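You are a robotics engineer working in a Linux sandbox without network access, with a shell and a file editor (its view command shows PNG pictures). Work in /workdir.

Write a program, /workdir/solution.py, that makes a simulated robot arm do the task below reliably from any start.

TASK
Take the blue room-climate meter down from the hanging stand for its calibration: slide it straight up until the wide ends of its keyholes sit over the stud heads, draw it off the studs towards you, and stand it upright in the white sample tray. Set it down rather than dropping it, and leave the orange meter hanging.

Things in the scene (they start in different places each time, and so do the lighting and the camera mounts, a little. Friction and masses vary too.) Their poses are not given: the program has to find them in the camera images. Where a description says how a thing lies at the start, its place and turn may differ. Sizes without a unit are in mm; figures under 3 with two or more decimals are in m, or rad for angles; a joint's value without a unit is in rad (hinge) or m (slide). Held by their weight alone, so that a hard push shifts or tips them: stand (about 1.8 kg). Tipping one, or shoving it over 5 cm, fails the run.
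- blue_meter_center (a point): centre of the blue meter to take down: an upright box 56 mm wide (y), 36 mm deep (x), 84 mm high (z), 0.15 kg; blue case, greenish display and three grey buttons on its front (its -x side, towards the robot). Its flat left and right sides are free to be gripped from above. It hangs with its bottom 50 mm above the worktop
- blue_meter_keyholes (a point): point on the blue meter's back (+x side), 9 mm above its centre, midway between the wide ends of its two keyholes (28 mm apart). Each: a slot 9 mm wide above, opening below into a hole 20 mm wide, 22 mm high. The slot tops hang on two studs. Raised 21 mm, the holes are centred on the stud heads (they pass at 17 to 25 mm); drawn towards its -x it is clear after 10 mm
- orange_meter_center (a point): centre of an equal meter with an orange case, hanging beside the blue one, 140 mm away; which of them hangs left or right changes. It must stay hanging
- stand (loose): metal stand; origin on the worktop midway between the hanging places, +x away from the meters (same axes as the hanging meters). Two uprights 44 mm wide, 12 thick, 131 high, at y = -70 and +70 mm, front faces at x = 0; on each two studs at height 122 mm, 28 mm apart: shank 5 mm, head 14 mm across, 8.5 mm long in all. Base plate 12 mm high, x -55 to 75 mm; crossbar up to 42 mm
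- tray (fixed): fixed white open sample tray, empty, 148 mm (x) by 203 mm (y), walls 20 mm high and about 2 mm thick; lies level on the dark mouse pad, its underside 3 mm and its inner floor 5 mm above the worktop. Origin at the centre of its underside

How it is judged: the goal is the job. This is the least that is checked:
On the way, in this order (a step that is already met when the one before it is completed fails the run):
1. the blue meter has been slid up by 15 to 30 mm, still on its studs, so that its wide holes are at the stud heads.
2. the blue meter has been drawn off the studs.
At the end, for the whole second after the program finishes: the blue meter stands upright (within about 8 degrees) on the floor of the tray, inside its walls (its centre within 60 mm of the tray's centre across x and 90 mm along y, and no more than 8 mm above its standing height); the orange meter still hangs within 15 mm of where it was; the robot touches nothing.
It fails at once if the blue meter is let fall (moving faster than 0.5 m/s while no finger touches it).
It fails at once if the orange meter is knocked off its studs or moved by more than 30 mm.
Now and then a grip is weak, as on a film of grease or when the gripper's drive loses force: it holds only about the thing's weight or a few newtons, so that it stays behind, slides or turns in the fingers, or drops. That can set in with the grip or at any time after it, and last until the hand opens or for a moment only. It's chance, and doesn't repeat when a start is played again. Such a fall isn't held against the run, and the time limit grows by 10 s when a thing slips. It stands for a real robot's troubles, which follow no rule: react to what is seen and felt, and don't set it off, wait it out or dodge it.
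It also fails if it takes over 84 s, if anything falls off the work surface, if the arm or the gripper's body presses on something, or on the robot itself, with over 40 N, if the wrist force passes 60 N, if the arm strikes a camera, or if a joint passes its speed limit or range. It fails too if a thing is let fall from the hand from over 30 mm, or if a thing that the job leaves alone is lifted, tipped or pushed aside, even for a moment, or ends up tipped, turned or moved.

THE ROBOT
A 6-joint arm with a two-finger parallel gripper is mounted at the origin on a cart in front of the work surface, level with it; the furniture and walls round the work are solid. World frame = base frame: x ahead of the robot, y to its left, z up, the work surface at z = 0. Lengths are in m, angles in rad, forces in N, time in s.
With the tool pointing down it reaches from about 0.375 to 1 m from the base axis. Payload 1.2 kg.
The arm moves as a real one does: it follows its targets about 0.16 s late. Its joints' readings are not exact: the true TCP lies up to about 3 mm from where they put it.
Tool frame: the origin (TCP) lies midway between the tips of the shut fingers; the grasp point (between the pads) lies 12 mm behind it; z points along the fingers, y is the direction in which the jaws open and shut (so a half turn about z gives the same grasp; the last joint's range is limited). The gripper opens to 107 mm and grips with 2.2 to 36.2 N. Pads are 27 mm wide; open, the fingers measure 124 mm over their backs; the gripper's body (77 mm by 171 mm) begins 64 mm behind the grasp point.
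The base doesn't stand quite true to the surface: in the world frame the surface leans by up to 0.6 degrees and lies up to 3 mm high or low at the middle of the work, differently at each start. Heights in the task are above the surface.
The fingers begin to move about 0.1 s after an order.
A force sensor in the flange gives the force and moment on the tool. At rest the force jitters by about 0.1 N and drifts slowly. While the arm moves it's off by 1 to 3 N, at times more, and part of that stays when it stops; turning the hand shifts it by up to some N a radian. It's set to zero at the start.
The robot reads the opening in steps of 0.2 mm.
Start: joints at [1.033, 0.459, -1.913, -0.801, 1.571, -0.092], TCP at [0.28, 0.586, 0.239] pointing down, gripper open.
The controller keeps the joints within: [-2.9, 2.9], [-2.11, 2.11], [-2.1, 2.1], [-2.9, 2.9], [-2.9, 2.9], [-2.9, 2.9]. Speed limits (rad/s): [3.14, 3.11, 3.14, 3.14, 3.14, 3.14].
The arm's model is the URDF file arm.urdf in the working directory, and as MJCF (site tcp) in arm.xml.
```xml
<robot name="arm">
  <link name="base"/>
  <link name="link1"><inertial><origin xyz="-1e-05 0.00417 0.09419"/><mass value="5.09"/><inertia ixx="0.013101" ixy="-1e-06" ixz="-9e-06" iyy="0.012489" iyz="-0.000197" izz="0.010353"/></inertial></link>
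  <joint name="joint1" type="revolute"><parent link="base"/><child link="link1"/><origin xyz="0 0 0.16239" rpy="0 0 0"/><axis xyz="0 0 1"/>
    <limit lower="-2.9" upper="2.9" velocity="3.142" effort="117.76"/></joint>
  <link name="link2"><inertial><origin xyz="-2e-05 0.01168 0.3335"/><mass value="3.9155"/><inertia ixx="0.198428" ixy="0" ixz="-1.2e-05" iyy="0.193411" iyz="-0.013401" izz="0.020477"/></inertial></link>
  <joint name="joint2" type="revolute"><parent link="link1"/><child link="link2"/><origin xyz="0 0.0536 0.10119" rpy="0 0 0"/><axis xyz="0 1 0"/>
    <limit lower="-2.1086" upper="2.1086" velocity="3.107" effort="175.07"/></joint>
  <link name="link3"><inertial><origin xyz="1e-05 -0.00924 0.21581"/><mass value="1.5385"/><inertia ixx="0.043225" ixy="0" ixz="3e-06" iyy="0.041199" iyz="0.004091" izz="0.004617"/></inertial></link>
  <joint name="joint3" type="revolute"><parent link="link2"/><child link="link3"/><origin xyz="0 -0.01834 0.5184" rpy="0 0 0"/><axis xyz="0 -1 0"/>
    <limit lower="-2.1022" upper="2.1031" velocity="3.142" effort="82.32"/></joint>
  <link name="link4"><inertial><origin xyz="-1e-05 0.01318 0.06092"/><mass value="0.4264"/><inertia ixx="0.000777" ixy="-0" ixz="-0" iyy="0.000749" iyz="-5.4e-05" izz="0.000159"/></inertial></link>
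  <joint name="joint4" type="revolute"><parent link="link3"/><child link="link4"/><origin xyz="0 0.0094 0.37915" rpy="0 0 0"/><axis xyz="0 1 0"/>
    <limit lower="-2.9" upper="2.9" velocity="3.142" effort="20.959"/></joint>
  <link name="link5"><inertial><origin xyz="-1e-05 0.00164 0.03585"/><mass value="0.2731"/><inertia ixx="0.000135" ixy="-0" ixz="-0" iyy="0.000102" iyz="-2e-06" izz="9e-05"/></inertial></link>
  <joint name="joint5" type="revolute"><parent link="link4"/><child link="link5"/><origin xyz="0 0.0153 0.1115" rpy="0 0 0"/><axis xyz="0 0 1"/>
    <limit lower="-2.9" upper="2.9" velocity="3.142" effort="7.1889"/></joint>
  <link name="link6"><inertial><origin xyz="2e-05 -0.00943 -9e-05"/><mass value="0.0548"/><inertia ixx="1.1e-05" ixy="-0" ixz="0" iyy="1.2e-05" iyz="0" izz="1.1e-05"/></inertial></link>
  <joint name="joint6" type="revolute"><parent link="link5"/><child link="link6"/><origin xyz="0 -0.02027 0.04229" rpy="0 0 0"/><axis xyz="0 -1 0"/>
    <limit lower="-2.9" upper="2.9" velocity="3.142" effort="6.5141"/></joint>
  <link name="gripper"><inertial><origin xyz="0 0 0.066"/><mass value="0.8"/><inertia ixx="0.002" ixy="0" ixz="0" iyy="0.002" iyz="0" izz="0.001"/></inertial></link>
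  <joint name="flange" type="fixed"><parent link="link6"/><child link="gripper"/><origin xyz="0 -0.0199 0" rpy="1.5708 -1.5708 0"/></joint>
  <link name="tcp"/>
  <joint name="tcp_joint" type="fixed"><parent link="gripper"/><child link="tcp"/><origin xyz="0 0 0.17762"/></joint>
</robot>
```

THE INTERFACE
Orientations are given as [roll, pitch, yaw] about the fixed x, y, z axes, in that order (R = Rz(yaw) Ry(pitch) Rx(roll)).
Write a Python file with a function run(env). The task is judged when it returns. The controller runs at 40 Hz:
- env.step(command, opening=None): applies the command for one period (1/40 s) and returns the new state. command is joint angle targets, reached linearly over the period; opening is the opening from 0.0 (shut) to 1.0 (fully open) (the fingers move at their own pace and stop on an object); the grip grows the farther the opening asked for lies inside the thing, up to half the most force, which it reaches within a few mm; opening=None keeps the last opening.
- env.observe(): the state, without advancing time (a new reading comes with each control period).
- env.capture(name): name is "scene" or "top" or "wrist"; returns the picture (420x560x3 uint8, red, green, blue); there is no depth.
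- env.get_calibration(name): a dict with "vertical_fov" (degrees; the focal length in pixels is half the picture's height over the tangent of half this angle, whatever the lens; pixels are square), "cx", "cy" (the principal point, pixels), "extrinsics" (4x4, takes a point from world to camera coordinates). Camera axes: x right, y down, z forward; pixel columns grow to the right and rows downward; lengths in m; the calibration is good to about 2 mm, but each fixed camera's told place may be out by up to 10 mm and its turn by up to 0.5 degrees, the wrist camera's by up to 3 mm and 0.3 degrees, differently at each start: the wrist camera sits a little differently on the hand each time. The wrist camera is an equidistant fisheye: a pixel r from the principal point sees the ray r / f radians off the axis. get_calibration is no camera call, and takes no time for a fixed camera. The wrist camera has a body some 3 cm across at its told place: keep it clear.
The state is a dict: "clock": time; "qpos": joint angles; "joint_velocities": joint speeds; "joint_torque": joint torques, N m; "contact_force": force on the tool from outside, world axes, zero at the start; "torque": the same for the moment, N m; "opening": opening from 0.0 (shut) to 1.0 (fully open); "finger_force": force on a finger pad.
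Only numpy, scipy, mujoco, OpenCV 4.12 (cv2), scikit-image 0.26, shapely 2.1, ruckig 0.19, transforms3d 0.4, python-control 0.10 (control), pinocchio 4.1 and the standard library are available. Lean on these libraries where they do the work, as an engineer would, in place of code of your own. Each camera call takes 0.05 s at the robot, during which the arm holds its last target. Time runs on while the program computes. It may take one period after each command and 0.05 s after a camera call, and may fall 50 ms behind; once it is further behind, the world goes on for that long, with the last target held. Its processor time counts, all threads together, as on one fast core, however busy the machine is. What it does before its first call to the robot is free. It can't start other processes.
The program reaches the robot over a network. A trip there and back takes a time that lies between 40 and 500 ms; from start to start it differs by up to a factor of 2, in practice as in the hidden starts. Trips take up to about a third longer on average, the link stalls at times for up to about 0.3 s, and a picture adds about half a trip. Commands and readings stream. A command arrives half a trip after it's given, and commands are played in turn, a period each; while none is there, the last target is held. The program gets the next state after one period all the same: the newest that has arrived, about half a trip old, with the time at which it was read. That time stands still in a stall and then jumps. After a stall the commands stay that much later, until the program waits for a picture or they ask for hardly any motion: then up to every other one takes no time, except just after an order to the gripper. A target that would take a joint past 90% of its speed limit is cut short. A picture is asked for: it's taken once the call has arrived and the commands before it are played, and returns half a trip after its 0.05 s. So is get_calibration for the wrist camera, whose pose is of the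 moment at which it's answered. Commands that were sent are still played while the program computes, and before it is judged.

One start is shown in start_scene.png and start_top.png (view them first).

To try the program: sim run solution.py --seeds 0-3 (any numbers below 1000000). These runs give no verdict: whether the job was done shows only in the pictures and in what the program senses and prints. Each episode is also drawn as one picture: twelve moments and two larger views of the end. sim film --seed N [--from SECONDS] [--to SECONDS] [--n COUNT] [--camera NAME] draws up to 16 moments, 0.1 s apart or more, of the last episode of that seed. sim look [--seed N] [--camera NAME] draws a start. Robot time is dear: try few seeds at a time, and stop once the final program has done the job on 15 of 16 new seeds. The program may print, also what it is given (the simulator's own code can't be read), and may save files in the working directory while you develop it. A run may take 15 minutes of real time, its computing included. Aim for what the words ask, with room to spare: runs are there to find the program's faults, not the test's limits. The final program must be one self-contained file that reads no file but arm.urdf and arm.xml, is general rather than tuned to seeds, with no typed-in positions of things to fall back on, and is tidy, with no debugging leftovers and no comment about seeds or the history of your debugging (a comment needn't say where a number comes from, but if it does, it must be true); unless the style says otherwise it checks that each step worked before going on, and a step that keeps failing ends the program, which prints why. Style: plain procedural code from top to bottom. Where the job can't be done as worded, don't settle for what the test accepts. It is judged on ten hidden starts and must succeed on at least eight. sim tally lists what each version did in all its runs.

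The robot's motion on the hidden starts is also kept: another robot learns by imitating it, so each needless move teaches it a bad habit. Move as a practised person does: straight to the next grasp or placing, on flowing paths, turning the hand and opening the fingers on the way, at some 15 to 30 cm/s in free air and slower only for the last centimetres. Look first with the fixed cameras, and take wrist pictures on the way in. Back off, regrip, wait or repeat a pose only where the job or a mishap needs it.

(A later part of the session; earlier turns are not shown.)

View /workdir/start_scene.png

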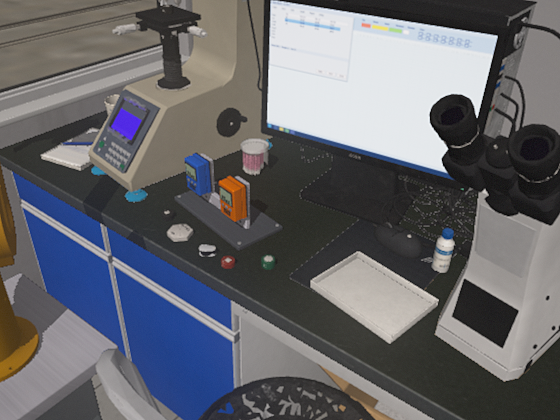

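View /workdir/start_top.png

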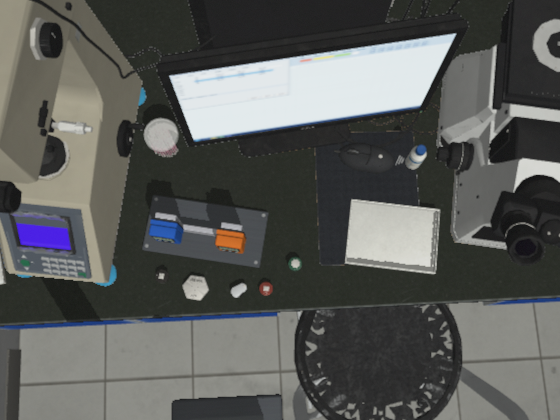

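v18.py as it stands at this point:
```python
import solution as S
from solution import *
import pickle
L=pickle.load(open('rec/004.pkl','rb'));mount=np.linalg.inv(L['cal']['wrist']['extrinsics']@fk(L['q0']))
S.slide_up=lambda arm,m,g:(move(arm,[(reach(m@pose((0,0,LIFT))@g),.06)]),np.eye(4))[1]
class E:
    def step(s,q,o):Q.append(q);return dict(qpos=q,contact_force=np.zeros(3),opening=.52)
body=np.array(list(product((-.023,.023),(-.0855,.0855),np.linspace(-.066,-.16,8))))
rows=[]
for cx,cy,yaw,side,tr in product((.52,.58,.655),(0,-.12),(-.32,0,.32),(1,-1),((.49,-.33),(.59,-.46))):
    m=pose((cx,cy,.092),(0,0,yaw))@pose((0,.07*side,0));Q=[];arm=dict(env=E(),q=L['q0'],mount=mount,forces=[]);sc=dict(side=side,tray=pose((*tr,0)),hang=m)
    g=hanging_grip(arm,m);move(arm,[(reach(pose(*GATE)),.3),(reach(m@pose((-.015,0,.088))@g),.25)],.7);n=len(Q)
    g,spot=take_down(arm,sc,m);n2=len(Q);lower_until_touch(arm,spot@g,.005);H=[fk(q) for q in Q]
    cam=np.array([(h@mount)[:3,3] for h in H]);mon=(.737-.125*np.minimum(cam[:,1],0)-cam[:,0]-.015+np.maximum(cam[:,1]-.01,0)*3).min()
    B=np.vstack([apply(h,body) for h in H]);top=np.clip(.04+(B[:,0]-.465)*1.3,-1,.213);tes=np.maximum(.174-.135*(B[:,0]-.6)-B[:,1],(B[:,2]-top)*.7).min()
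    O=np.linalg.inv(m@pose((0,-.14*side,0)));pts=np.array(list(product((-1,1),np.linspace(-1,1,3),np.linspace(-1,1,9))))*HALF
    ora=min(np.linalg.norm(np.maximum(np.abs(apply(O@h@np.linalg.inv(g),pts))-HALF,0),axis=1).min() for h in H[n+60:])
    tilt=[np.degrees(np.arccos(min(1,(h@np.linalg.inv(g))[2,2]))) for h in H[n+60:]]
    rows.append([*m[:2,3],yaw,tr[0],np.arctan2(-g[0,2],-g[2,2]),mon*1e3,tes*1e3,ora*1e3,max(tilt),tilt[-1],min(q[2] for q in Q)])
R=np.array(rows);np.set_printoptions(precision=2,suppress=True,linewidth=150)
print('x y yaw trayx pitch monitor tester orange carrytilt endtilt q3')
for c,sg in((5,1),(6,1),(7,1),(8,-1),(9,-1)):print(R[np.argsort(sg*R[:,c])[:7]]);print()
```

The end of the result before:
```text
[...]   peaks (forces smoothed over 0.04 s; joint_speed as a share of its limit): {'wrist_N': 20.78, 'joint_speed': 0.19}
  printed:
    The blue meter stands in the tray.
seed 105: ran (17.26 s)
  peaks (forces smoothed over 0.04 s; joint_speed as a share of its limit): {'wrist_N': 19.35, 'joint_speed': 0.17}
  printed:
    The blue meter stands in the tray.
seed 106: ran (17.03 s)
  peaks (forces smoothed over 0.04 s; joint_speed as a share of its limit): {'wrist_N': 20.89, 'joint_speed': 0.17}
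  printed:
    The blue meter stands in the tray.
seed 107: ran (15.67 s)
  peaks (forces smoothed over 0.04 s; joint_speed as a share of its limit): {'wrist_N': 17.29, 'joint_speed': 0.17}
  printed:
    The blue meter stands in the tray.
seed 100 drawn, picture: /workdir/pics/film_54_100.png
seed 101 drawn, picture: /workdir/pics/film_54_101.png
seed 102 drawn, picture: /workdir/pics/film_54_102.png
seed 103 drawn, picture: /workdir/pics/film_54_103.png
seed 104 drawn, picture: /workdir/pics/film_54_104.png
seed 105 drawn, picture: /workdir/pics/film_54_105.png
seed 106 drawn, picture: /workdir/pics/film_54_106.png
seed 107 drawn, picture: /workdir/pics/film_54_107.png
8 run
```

```bash
cd /workdir; sim run solution.py --seeds 108-115 | grep -v drawn; cat > ends.py <<'E'
import cv2,glob,sys,os,numpy as np
o=[]
for s in range(int(sys.argv[1]),int(sys.argv[1])+16):
    im=cv2.imread(max(glob.glob('pics/film_*_%d.png'%s),key=os.path.getmtime));t=cv2.resize(im[500:660,960:1180],None,fx=2.3,fy=2.3,interpolation=cv2.INTER_CUBIC);cv2.putText(t,str(s),(5,20),0,.7,(0,255,255),2);o.append(t)
cv2.imwrite('m.png',np.vstack([np.hstack(o[i:i+4]) for i in range(0,16,4)]))
E
python3 ends.py 100
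```

View /workdir/m.png

```text
seed 108: ran (16.85 s)
  peaks (forces smoothed over 0.04 s; joint_speed as a share of its limit): {'wrist_N': 18.7, 'joint_speed': 0.23}
  printed:
    The blue meter stands in the tray.
seed 109: ran (16.67 s)
  peaks (forces smoothed over 0.04 s; joint_speed as a share of its limit): {'wrist_N': 21.95, 'joint_speed': 0.19}
  printed:
    The blue meter stands in the tray.
seed 110: ran (16.2 s)
  peaks (forces smoothed over 0.04 s; joint_speed as a share of its limit): {'wrist_N': 18.37, 'joint_speed': 0.17}
  printed:
    The blue meter stands in the tray.
seed 111: ran (15.22 s)
  peaks (forces smoothed over 0.04 s; joint_speed as a share of its limit): {'wrist_N': 18.81, 'joint_speed': 0.17}
  printed:
    The blue meter stands in the tray.
seed 112: ran (16.37 s)
  peaks (forces smoothed over 0.04 s; joint_speed as a share of its limit): {'wrist_N': 14.54, 'joint_speed': 0.17}
  printed:
    The blue meter stands in the tray.
seed 113: ran (17.1 s)
  peaks (forces smoothed over 0.04 s; joint_speed as a share of its limit): {'wrist_N': 13.32, 'joint_speed': 0.23}
  printed:
    The blue meter stands in the tray.
seed 114: ran (14.82 s)
  peaks (forces smoothed over 0.04 s; joint_speed as a share of its limit): {'wrist_N': 11.01, 'joint_speed': 0.17}
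  printed:
    The blue meter stands in the tray.
seed 115: ran (15.12 s)
  peaks (forces smoothed over 0.04 s; joint_speed as a share of its limit): {'wrist_N': 17.41, 'joint_speed': 0.19}
  printed:
    The blue meter stands in the tray.
8 run
```

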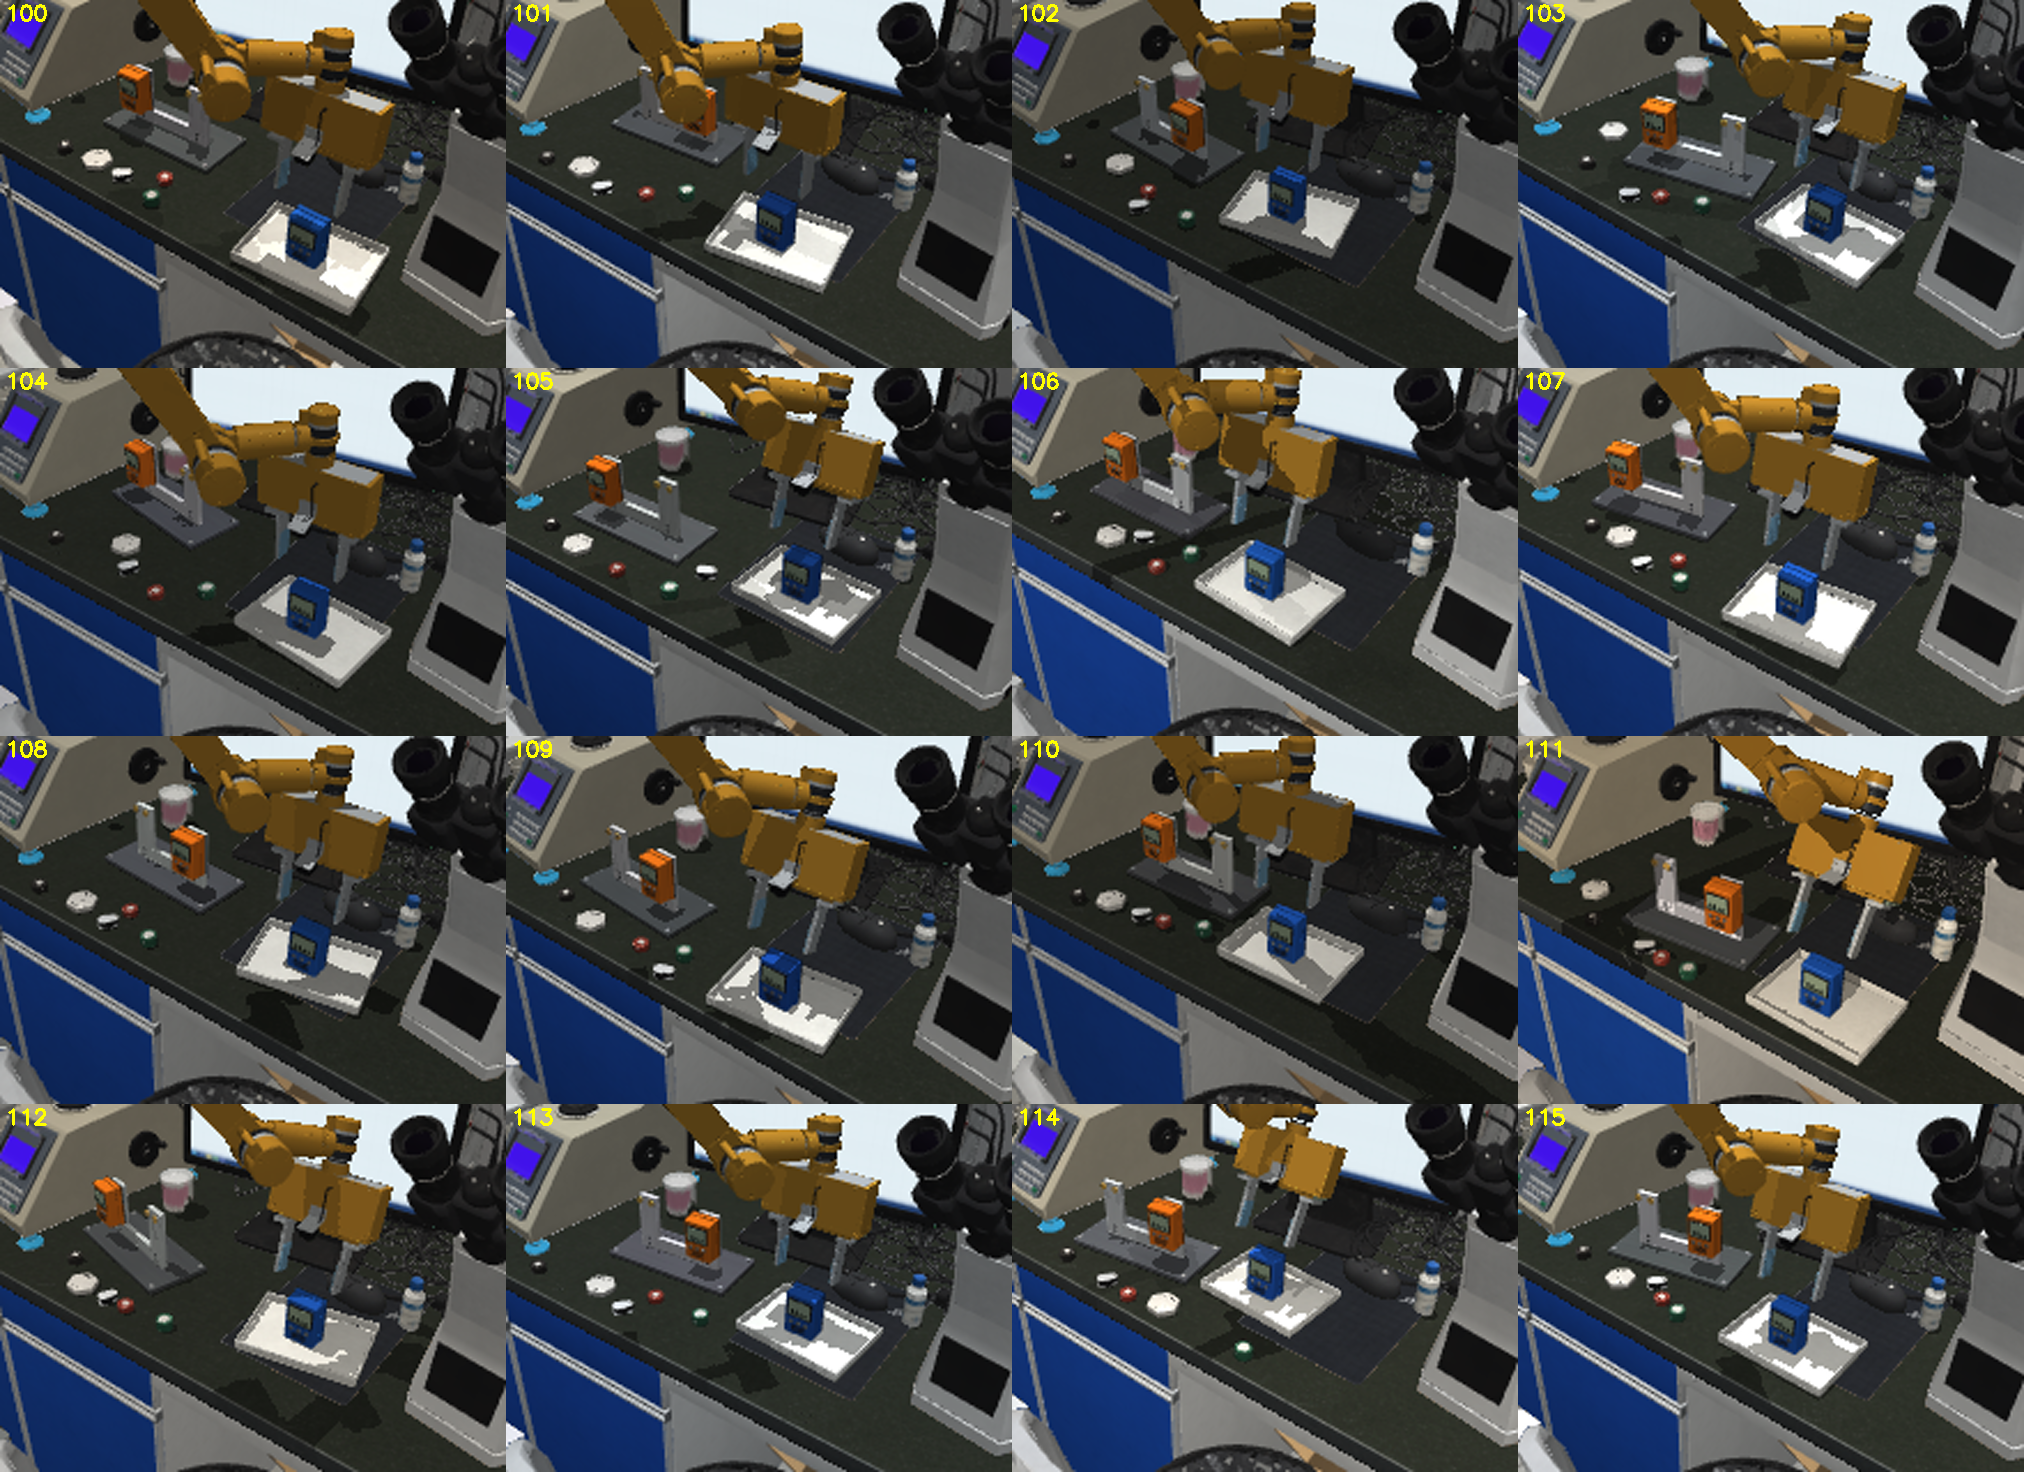

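```bash
cd /workdir; sed -i 's/((.49,-.33),(.59,-.46))):/((.6,None),(.49,None))):\n    tr=(tr[0],min(-.29,cy-.27))/' v18.py; OPENBLAS_NUM_THREADS=1 python3 v18.py | sed -n '1,4p;18,21p;34,36p'; sim film --seed 108 --from 6.5 --to 12 --n 12 --camera wrist; sim tally solution.py | tail -8; sed -n '/- the job/,$p' solution.py
```

```bash
cd /workdir; cp "$(ls -t pics/part_*_108.png | head -1)" m2.png
```

View /workdir/m2.png

```text
x y yaw trayx pitch monitor tester orange carrytilt endtilt q3
[[ 0.68 -0.05 -0.32  0.6  -0.24  8.45 17.37 20.45 20.62  0.   -2.09]
 [ 0.68 -0.05 -0.32  0.49 -0.24  8.45 17.37 22.92 20.63  0.   -2.09]
 [ 0.66 -0.05  0.    0.49 -0.12 12.14 33.07 26.32 11.45  0.   -2.09]
[[  0.68   0.07  -0.32   0.6   -0.24  36.75  -0.17  14.88  27.35   0.    -2.09]
 [  0.54   0.07  -0.32   0.6    0.37  33.5   26.79  15.71  21.96   0.    -2.09]
 [  0.6    0.07  -0.32   0.6    0.12  63.55  15.49  16.12  23.06   0.    -2.09]
 [  0.68   0.07  -0.32   0.49  -0.24  36.75  -0.17  17.03  27.86  12.61  -2.09]
[[ 0.68  0.07 -0.32  0.49 -0.24 36.75 -0.17 17.03 27.86 12.61 -2.09]
 [ 0.68 -0.07  0.32  0.49 -0.24 16.42 39.54 83.92 15.88 12.61 -2.09]
 [ 0.66 -0.07  0.    0.49 -0.13 16.19 35.88 83.9  10.87  6.88 -2.09]
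picture: /workdir/pics/part_2_108.png
version 12, d4.py: 1 runs, on seeds 2; peak wrist force 18 N, highest fall 0 mm, largest shift of a thing to be left alone 0 mm
version 13, d3.py: 1 runs, on seeds 0; peak wrist force 17 N, highest fall 0 mm, largest shift of a thing to be left alone 0 mm
version 14, d2.py: 1 runs, on seeds 12; peak wrist force 17 N, highest fall 0 mm, largest shift of a thing to be left alone 8 mm
version 15, d4.py: 1 runs, on seeds 2; peak wrist force 17 N, highest fall 0 mm, largest shift of a thing to be left alone 0 mm
version 16, d3.py: 1 runs, on seeds 0; peak wrist force 52 N, highest fall 0 mm, largest shift of a thing to be left alone 0 mm
version 17, d4.py: 1 runs, on seeds 0; peak wrist force 20 N, highest fall 0 mm, largest shift of a thing to be left alone 0 mm
version 18, d5.py: 1 runs, on seeds 2; peak wrist force 18 N, highest fall 0 mm, largest shift of a thing to be left alone 0 mm
version 19, solution.py as it stands: 16 runs, on seeds 100-115; peak wrist force 22 N, highest fall 0 mm, largest shift of a thing to be left alone 0 mm
# ---------------------------------------------------------------- the job

def hanging_grip(arm, meter):
    """A grip on the meter's sides that leans no more than the elbow needs to draw it off."""
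    for pitch in np.arange(-0.24, 0.8, 0.01):
        grip = pose((0, 0, GRIP_ABOVE_CENTRE), (np.pi, pitch, 0))
        reachable = all(ik(meter @ pose(step) @ grip) is not None for step in ((0, 0, 0), (-STUD_CLEARANCE, 0, LIFT)))
        # A little lean away from the base helps at the tray, as long as the camera has room for it.
        if reachable and (pitch > 0.1 or (meter @ grip @ arm["mount"])[0, 3] > FREE_X[1] - 0.025):
            return grip
    raise RuntimeError("the hanging meter is out of reach")


def tray_spot(scene, grip):
    """Where the meter is to stand: near the tray's centre, farther out if the elbow needs it."""
    for shift in np.arange(-0.01, 0.051, 0.01):
        place = apply(scene["tray"], np.array([0.6 * shift, -shift, TRAY_FLOOR + HALF[2]]))
        if ik(raised(pose(place), -0.01) @ grip) is not None:
            break
    return pose(place)


def approach(arm, scene):
    """Swing in above the hanging meter, find it closely, and correct the survey by what is seen."""
    rough = scene["hang"]
    above = rough @ pose((-0.015, 0, 0.088)) @ hanging_grip(arm, rough)
    move(arm, [(reach(pose(*GATE)), 0.3), (reach(above), 0.25)], 0.7, gap=JAW_TRAVEL)
    hold(arm, 0.15)
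    view = look(arm)
    centre_camera(arm, view["image"])
    meter, score = find_upright(arm, view, rough, hanging=True)
    if score < 0.2 or abs(meter[2, 3] - HANG_HEIGHT) > 0.012:
        raise RuntimeError("the wrist camera does not find the hanging meter")
    scene["top_error"] = meter[:3, 3] - rough[:3, 3]
    scene["tray"] = pose(scene["top_error"]) @ scene["tray"]
    scene["hang"] = meter
    return meter


def close_on(arm, width):
    """Shut the fingers and take a picture meanwhile. Returns it, or None if they hold no such width."""
    hold(arm, 0.35, gap=0)
    view = look(arm)
    return view if abs(arm["state"]["opening"] * JAW_TRAVEL - width) < 0.006 else None


def measure_slip(arm, in_hand):
    """How far the meter on its studs sits below the place `in_hand` where it was gripped."""
    view = look(arm)
    expected = view["hand"] @ in_hand
    guesses = [raised(expected, -drop) for drop in np.linspace(0, LIFT, 4)]
    return expected[2, 3] - best_fit(arm, view, guesses, [2], hanging=True)[0][2, 3]


def hang_back(arm, hand, slip):
    """Lower the raised meter to just above its seat on the studs."""
    move(arm, [(reach(raised(hand, np.clip(slip + 0.002, 0, LIFT))), 0.04)], 0.3)
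    hold(arm, 0.1)


def slide_up(arm, meter, grip):
    """Grip the hanging meter and raise its wide holes to the studs, regripping if the hold is weak.

    Returns the meter's pose in the hand, or None if the fingers lost it.
    """
    hand = meter @ grip
    for _ in range(GRIP_ATTEMPTS):
        view = close_on(arm, 2 * HALF[1])
        if view is None:
            return None
        if arm["state"]["finger_force"] < FIRM_GRIP:
            print("The grip is weak: taking a new one.")
        else:
            gripped, _ = fit(arm, view, view["hand"] @ np.linalg.inv(grip), [1, 2], hanging=True)
            in_hand = np.linalg.inv(view["hand"]) @ gripped
            move(arm, [(reach(meter @ pose((0, 0, LIFT)) @ grip), 0.06)], 0.3)
            hold(arm, 0.1)
            slip = measure_slip(arm, in_hand)
            if hand_empty(arm["state"]):
                return None
            if abs(slip) < SLIP_ALLOWED and arm["state"]["finger_force"] >= FIRM_GRIP:
                return in_hand
            print(f"The grip gave way ({slip * 1000:.0f} mm of slip): hanging the meter back for a new one.")
            hang_back(arm, hand, slip)
        hold(arm, 0.25, gap=OPEN_GAP)
        move(arm, [(reach(hand), 0.06)], 0.3)
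    raise RuntimeError("the grip on the hanging meter keeps giving way")


def take_down(arm, scene, meter):
    """From above the hanging meter to above the tray. Returns (grip, spot), or None after a mishap."""
    grip = hanging_grip(arm, meter)
    spot = tray_spot(scene, grip)

    def at(x, y, z):
        return reach(meter @ pose((x, y, z)) @ grip)

    move(arm, [(at(-0.008, 0, 0.055), 0.15), (at(0, 0, 0.012), 0.15), (at(0, 0, 0), 0.06)], 0.4, gap=OPEN_GAP)
    free = np.median(arm["forces"][-12:], axis=0)
    # Out in front of the stand, and past the orange meter if that hangs in the way.
    passing = [(-0.068, -0.05), (-0.068, -0.14), (-0.068, -0.21)] if scene["side"] > 0 else [(-0.045, -0.05)]
    legs = [(at(-DRAW, 0, LIFT), 0.025), (at(-0.035, 0, LIFT), 0.12)]
    legs += [(at(x, y, LIFT), 0.22) for x, y in passing]
    legs += [(reach(spot @ pose((0, 0.04, HOVER + 0.015)) @ grip), 0.22), (reach(raised(spot, HOVER) @ grip), 0.15)]
    in_hand = slide_up(arm, meter, grip)
    if in_hand is None:
        print("The fingers did not keep hold of the meter.")
        return None

    def snagged(state):
        near_studs = np.linalg.norm(fk(state["qpos"])[:2, 3] - meter[:2, 3]) < DRAW + 0.005
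        return near_studs and (state["contact_force"] - free) @ meter[:3, 0] > SNAG_FORCE

    if move(arm, legs, stop=lambda state: hand_empty(state) or snagged(state)):
        return grip, spot
    if hand_empty(arm["state"]):
        print("The meter slipped out of the fingers.")
    else:
        print("The meter caught on its studs: hanging it back.")
        move(arm, [(at(0, 0, LIFT), 0.05)], 0.3)
        hold(arm, 0.1)
        hang_back(arm, meter @ grip, measure_slip(arm, in_hand))
    return None


def set_down(arm, grip, spot):
    """Check how the meter sits in the fingers, then lower it onto the spot until the tray bears it."""
    view = look(arm)
    if hand_empty(arm["state"]):
        print("The meter slipped out of the fingers.")
        return
    expected = view["hand"] @ np.linalg.inv(grip)
    free = [0, 1, 2, 3 + np.argmax(np.abs(grip[:3, 1]))]
    seen, score = fit(arm, view, expected, free)
    if score < 0.5:
        seen, score = best_fit(arm, view, [turned(raised(expected, -drop), turn * view["hand"][:3, 1])
                                           for drop in (0, 0.01, 0.02, 0.03, 0.04) for turn in (0, -0.3, 0.3)], free)
    change = np.linalg.inv(expected) @ seen
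    slid, swung = np.linalg.norm(change[:3, 3]), Rotation.from_matrix(change[:3, :3]).magnitude()
    doubt = 0.005
    if score < 0.25:
        print("The meter's place in the fingers is unclear: feeling for the tray.")
        doubt = HOVER - 0.015
    elif slid > 0.005 or swung > 0.09:
        print(f"The meter slid {slid * 1000:.0f} mm and turned {np.degrees(swung):.0f} degrees in the fingers.")
        grip, doubt = np.linalg.inv(seen) @ view["hand"], 0.009
    lower_until_touch(arm, spot @ grip, doubt)


def let_go(arm):
    """Open the fingers and rise clear of the meter."""
    hold(arm, 0.25, gap=OPEN_GAP)
    move(arm, [(reach(raised(fk(arm["q"]), 0.09)), 0.18)], 0.4)
    hold(arm, 0.15)


def stands_in_tray(scene, meter):
    x, y, z = apply(np.linalg.inv(scene["tray"]), meter[:3, 3])
    return meter[2, 2] > 0.98 and abs(x) < 0.052 and abs(y) < 0.075 and abs(z - TRAY_FLOOR - HALF[2]) < 0.01


def do_job(env):
    scene = survey(env)
    cal = env.get_calibration("wrist")
    state = env.observe()
    arm = {"env": env, "state": state, "q": np.array(state["qpos"]), "forces": [], "cal": cal,
           "mount": np.linalg.inv(cal["extrinsics"] @ fk(state["qpos"]))}
    meter = approach(arm, scene)
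    for _ in range(ATTEMPTS):
        hanging = meter[2, 3] > scene["hang"][2, 3] - 0.012
        carried = take_down(arm, scene, meter) if hanging else pick_up(arm, scene, meter)
        if carried:
            set_down(arm, *carried)
        let_go(arm)
        meter = locate(arm, scene, carried[1] if carried else scene["hang"])
        if stands_in_tray(scene, meter):
            return
    raise RuntimeError(f"the meter is not standing in the tray after {ATTEMPTS} attempts")


def run(env):
    try:
        do_job(env)
        print("The blue meter stands in the tray.")
    except RuntimeError as reason:
        print(f"Stopped: {reason}.")
```

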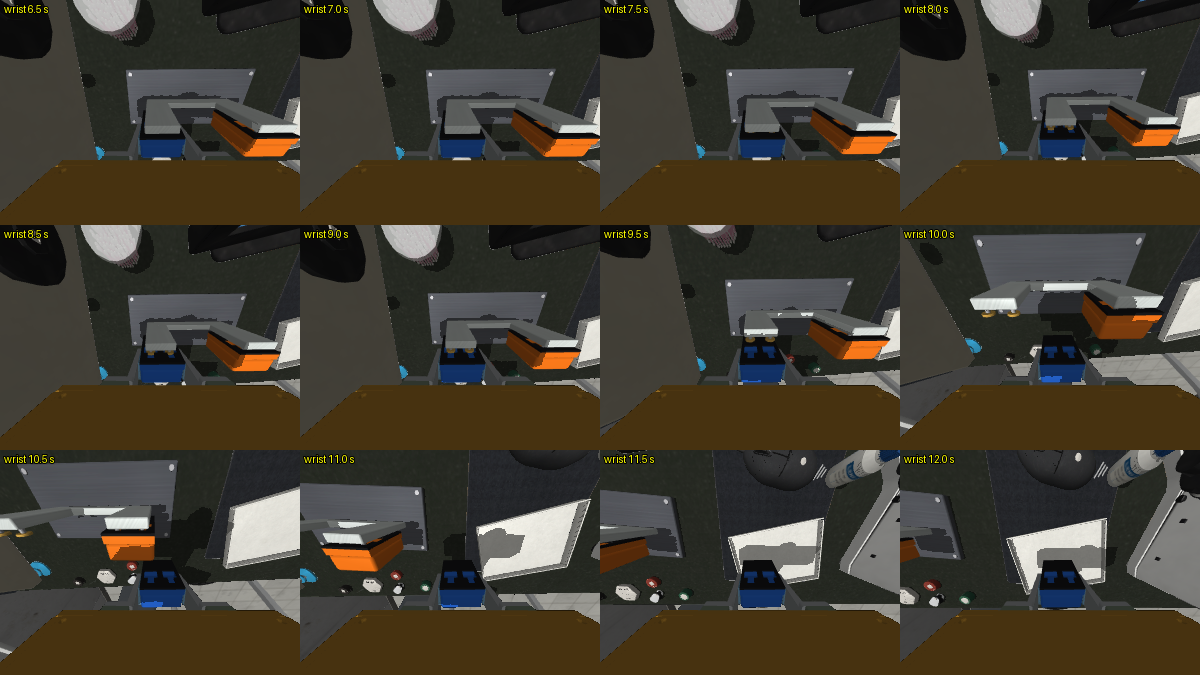

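```bash
cd /workdir; sim tally | cut -c1-230; mkdir -p dev && mv v*.py d[0-9].py h_*.py probe*.py base.py core.py nom.py rec.py dev.py pl.py ends.py m*.png b_*.png data rec dev/ ; ls
```

```text
versions 1-7: 29 runs
version 8, dev.py: 6 runs, on seeds 1,4-7,9; peak wrist force 20 N, highest fall 0 mm, largest shift of a thing to be left alone 0 mm
version 9, d1.py: 2 runs, on seeds 9-10; peak wrist force 28 N, highest fall 0 mm, largest shift of a thing to be left alone 1 mm
version 10, d2.py: 1 runs, on seeds 11; peak wrist force 15 N, highest fall 1 mm, largest shift of a thing to be left alone 14 mm
version 11, d3.py: 1 runs, on seeds 0; peak wrist force 18 N, highest fall 0 mm, largest shift of a thing to be left alone 0 mm
version 12, d4.py: 1 runs, on seeds 2; peak wrist force 18 N, highest fall 0 mm, largest shift of a thing to be left alone 0 mm
version 13, d3.py: 1 runs, on seeds 0; peak wrist force 17 N, highest fall 0 mm, largest shift of a thing to be left alone 0 mm
version 14, d2.py: 1 runs, on seeds 12; peak wrist force 17 N, highest fall 0 mm, largest shift of a thing to be left alone 8 mm
version 15, d4.py: 1 runs, on seeds 2; peak wrist force 17 N, highest fall 0 mm, largest shift of a thing to be left alone 0 mm
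version 16, d3.py: 1 runs, on seeds 0; peak wrist force 52 N, highest fall 0 mm, largest shift of a thing to be left alone 0 mm
version 17, d4.py: 1 runs, on seeds 0; peak wrist force 20 N, highest fall 0 mm, largest shift of a thing to be left alone 0 mm
version 18, d5.py: 1 runs, on seeds 2; peak wrist force 18 N, highest fall 0 mm, largest shift of a thing to be left alone 0 mm
version 19, solution.py as it stands: 16 runs, on seeds 100-115; peak wrist force 22 N, highest fall 0 mm, largest shift of a thing to be left alone 0 mm
arm.urdf
arm.xml
dev
pics
solution.py
start_scene.png
start_top.png
```

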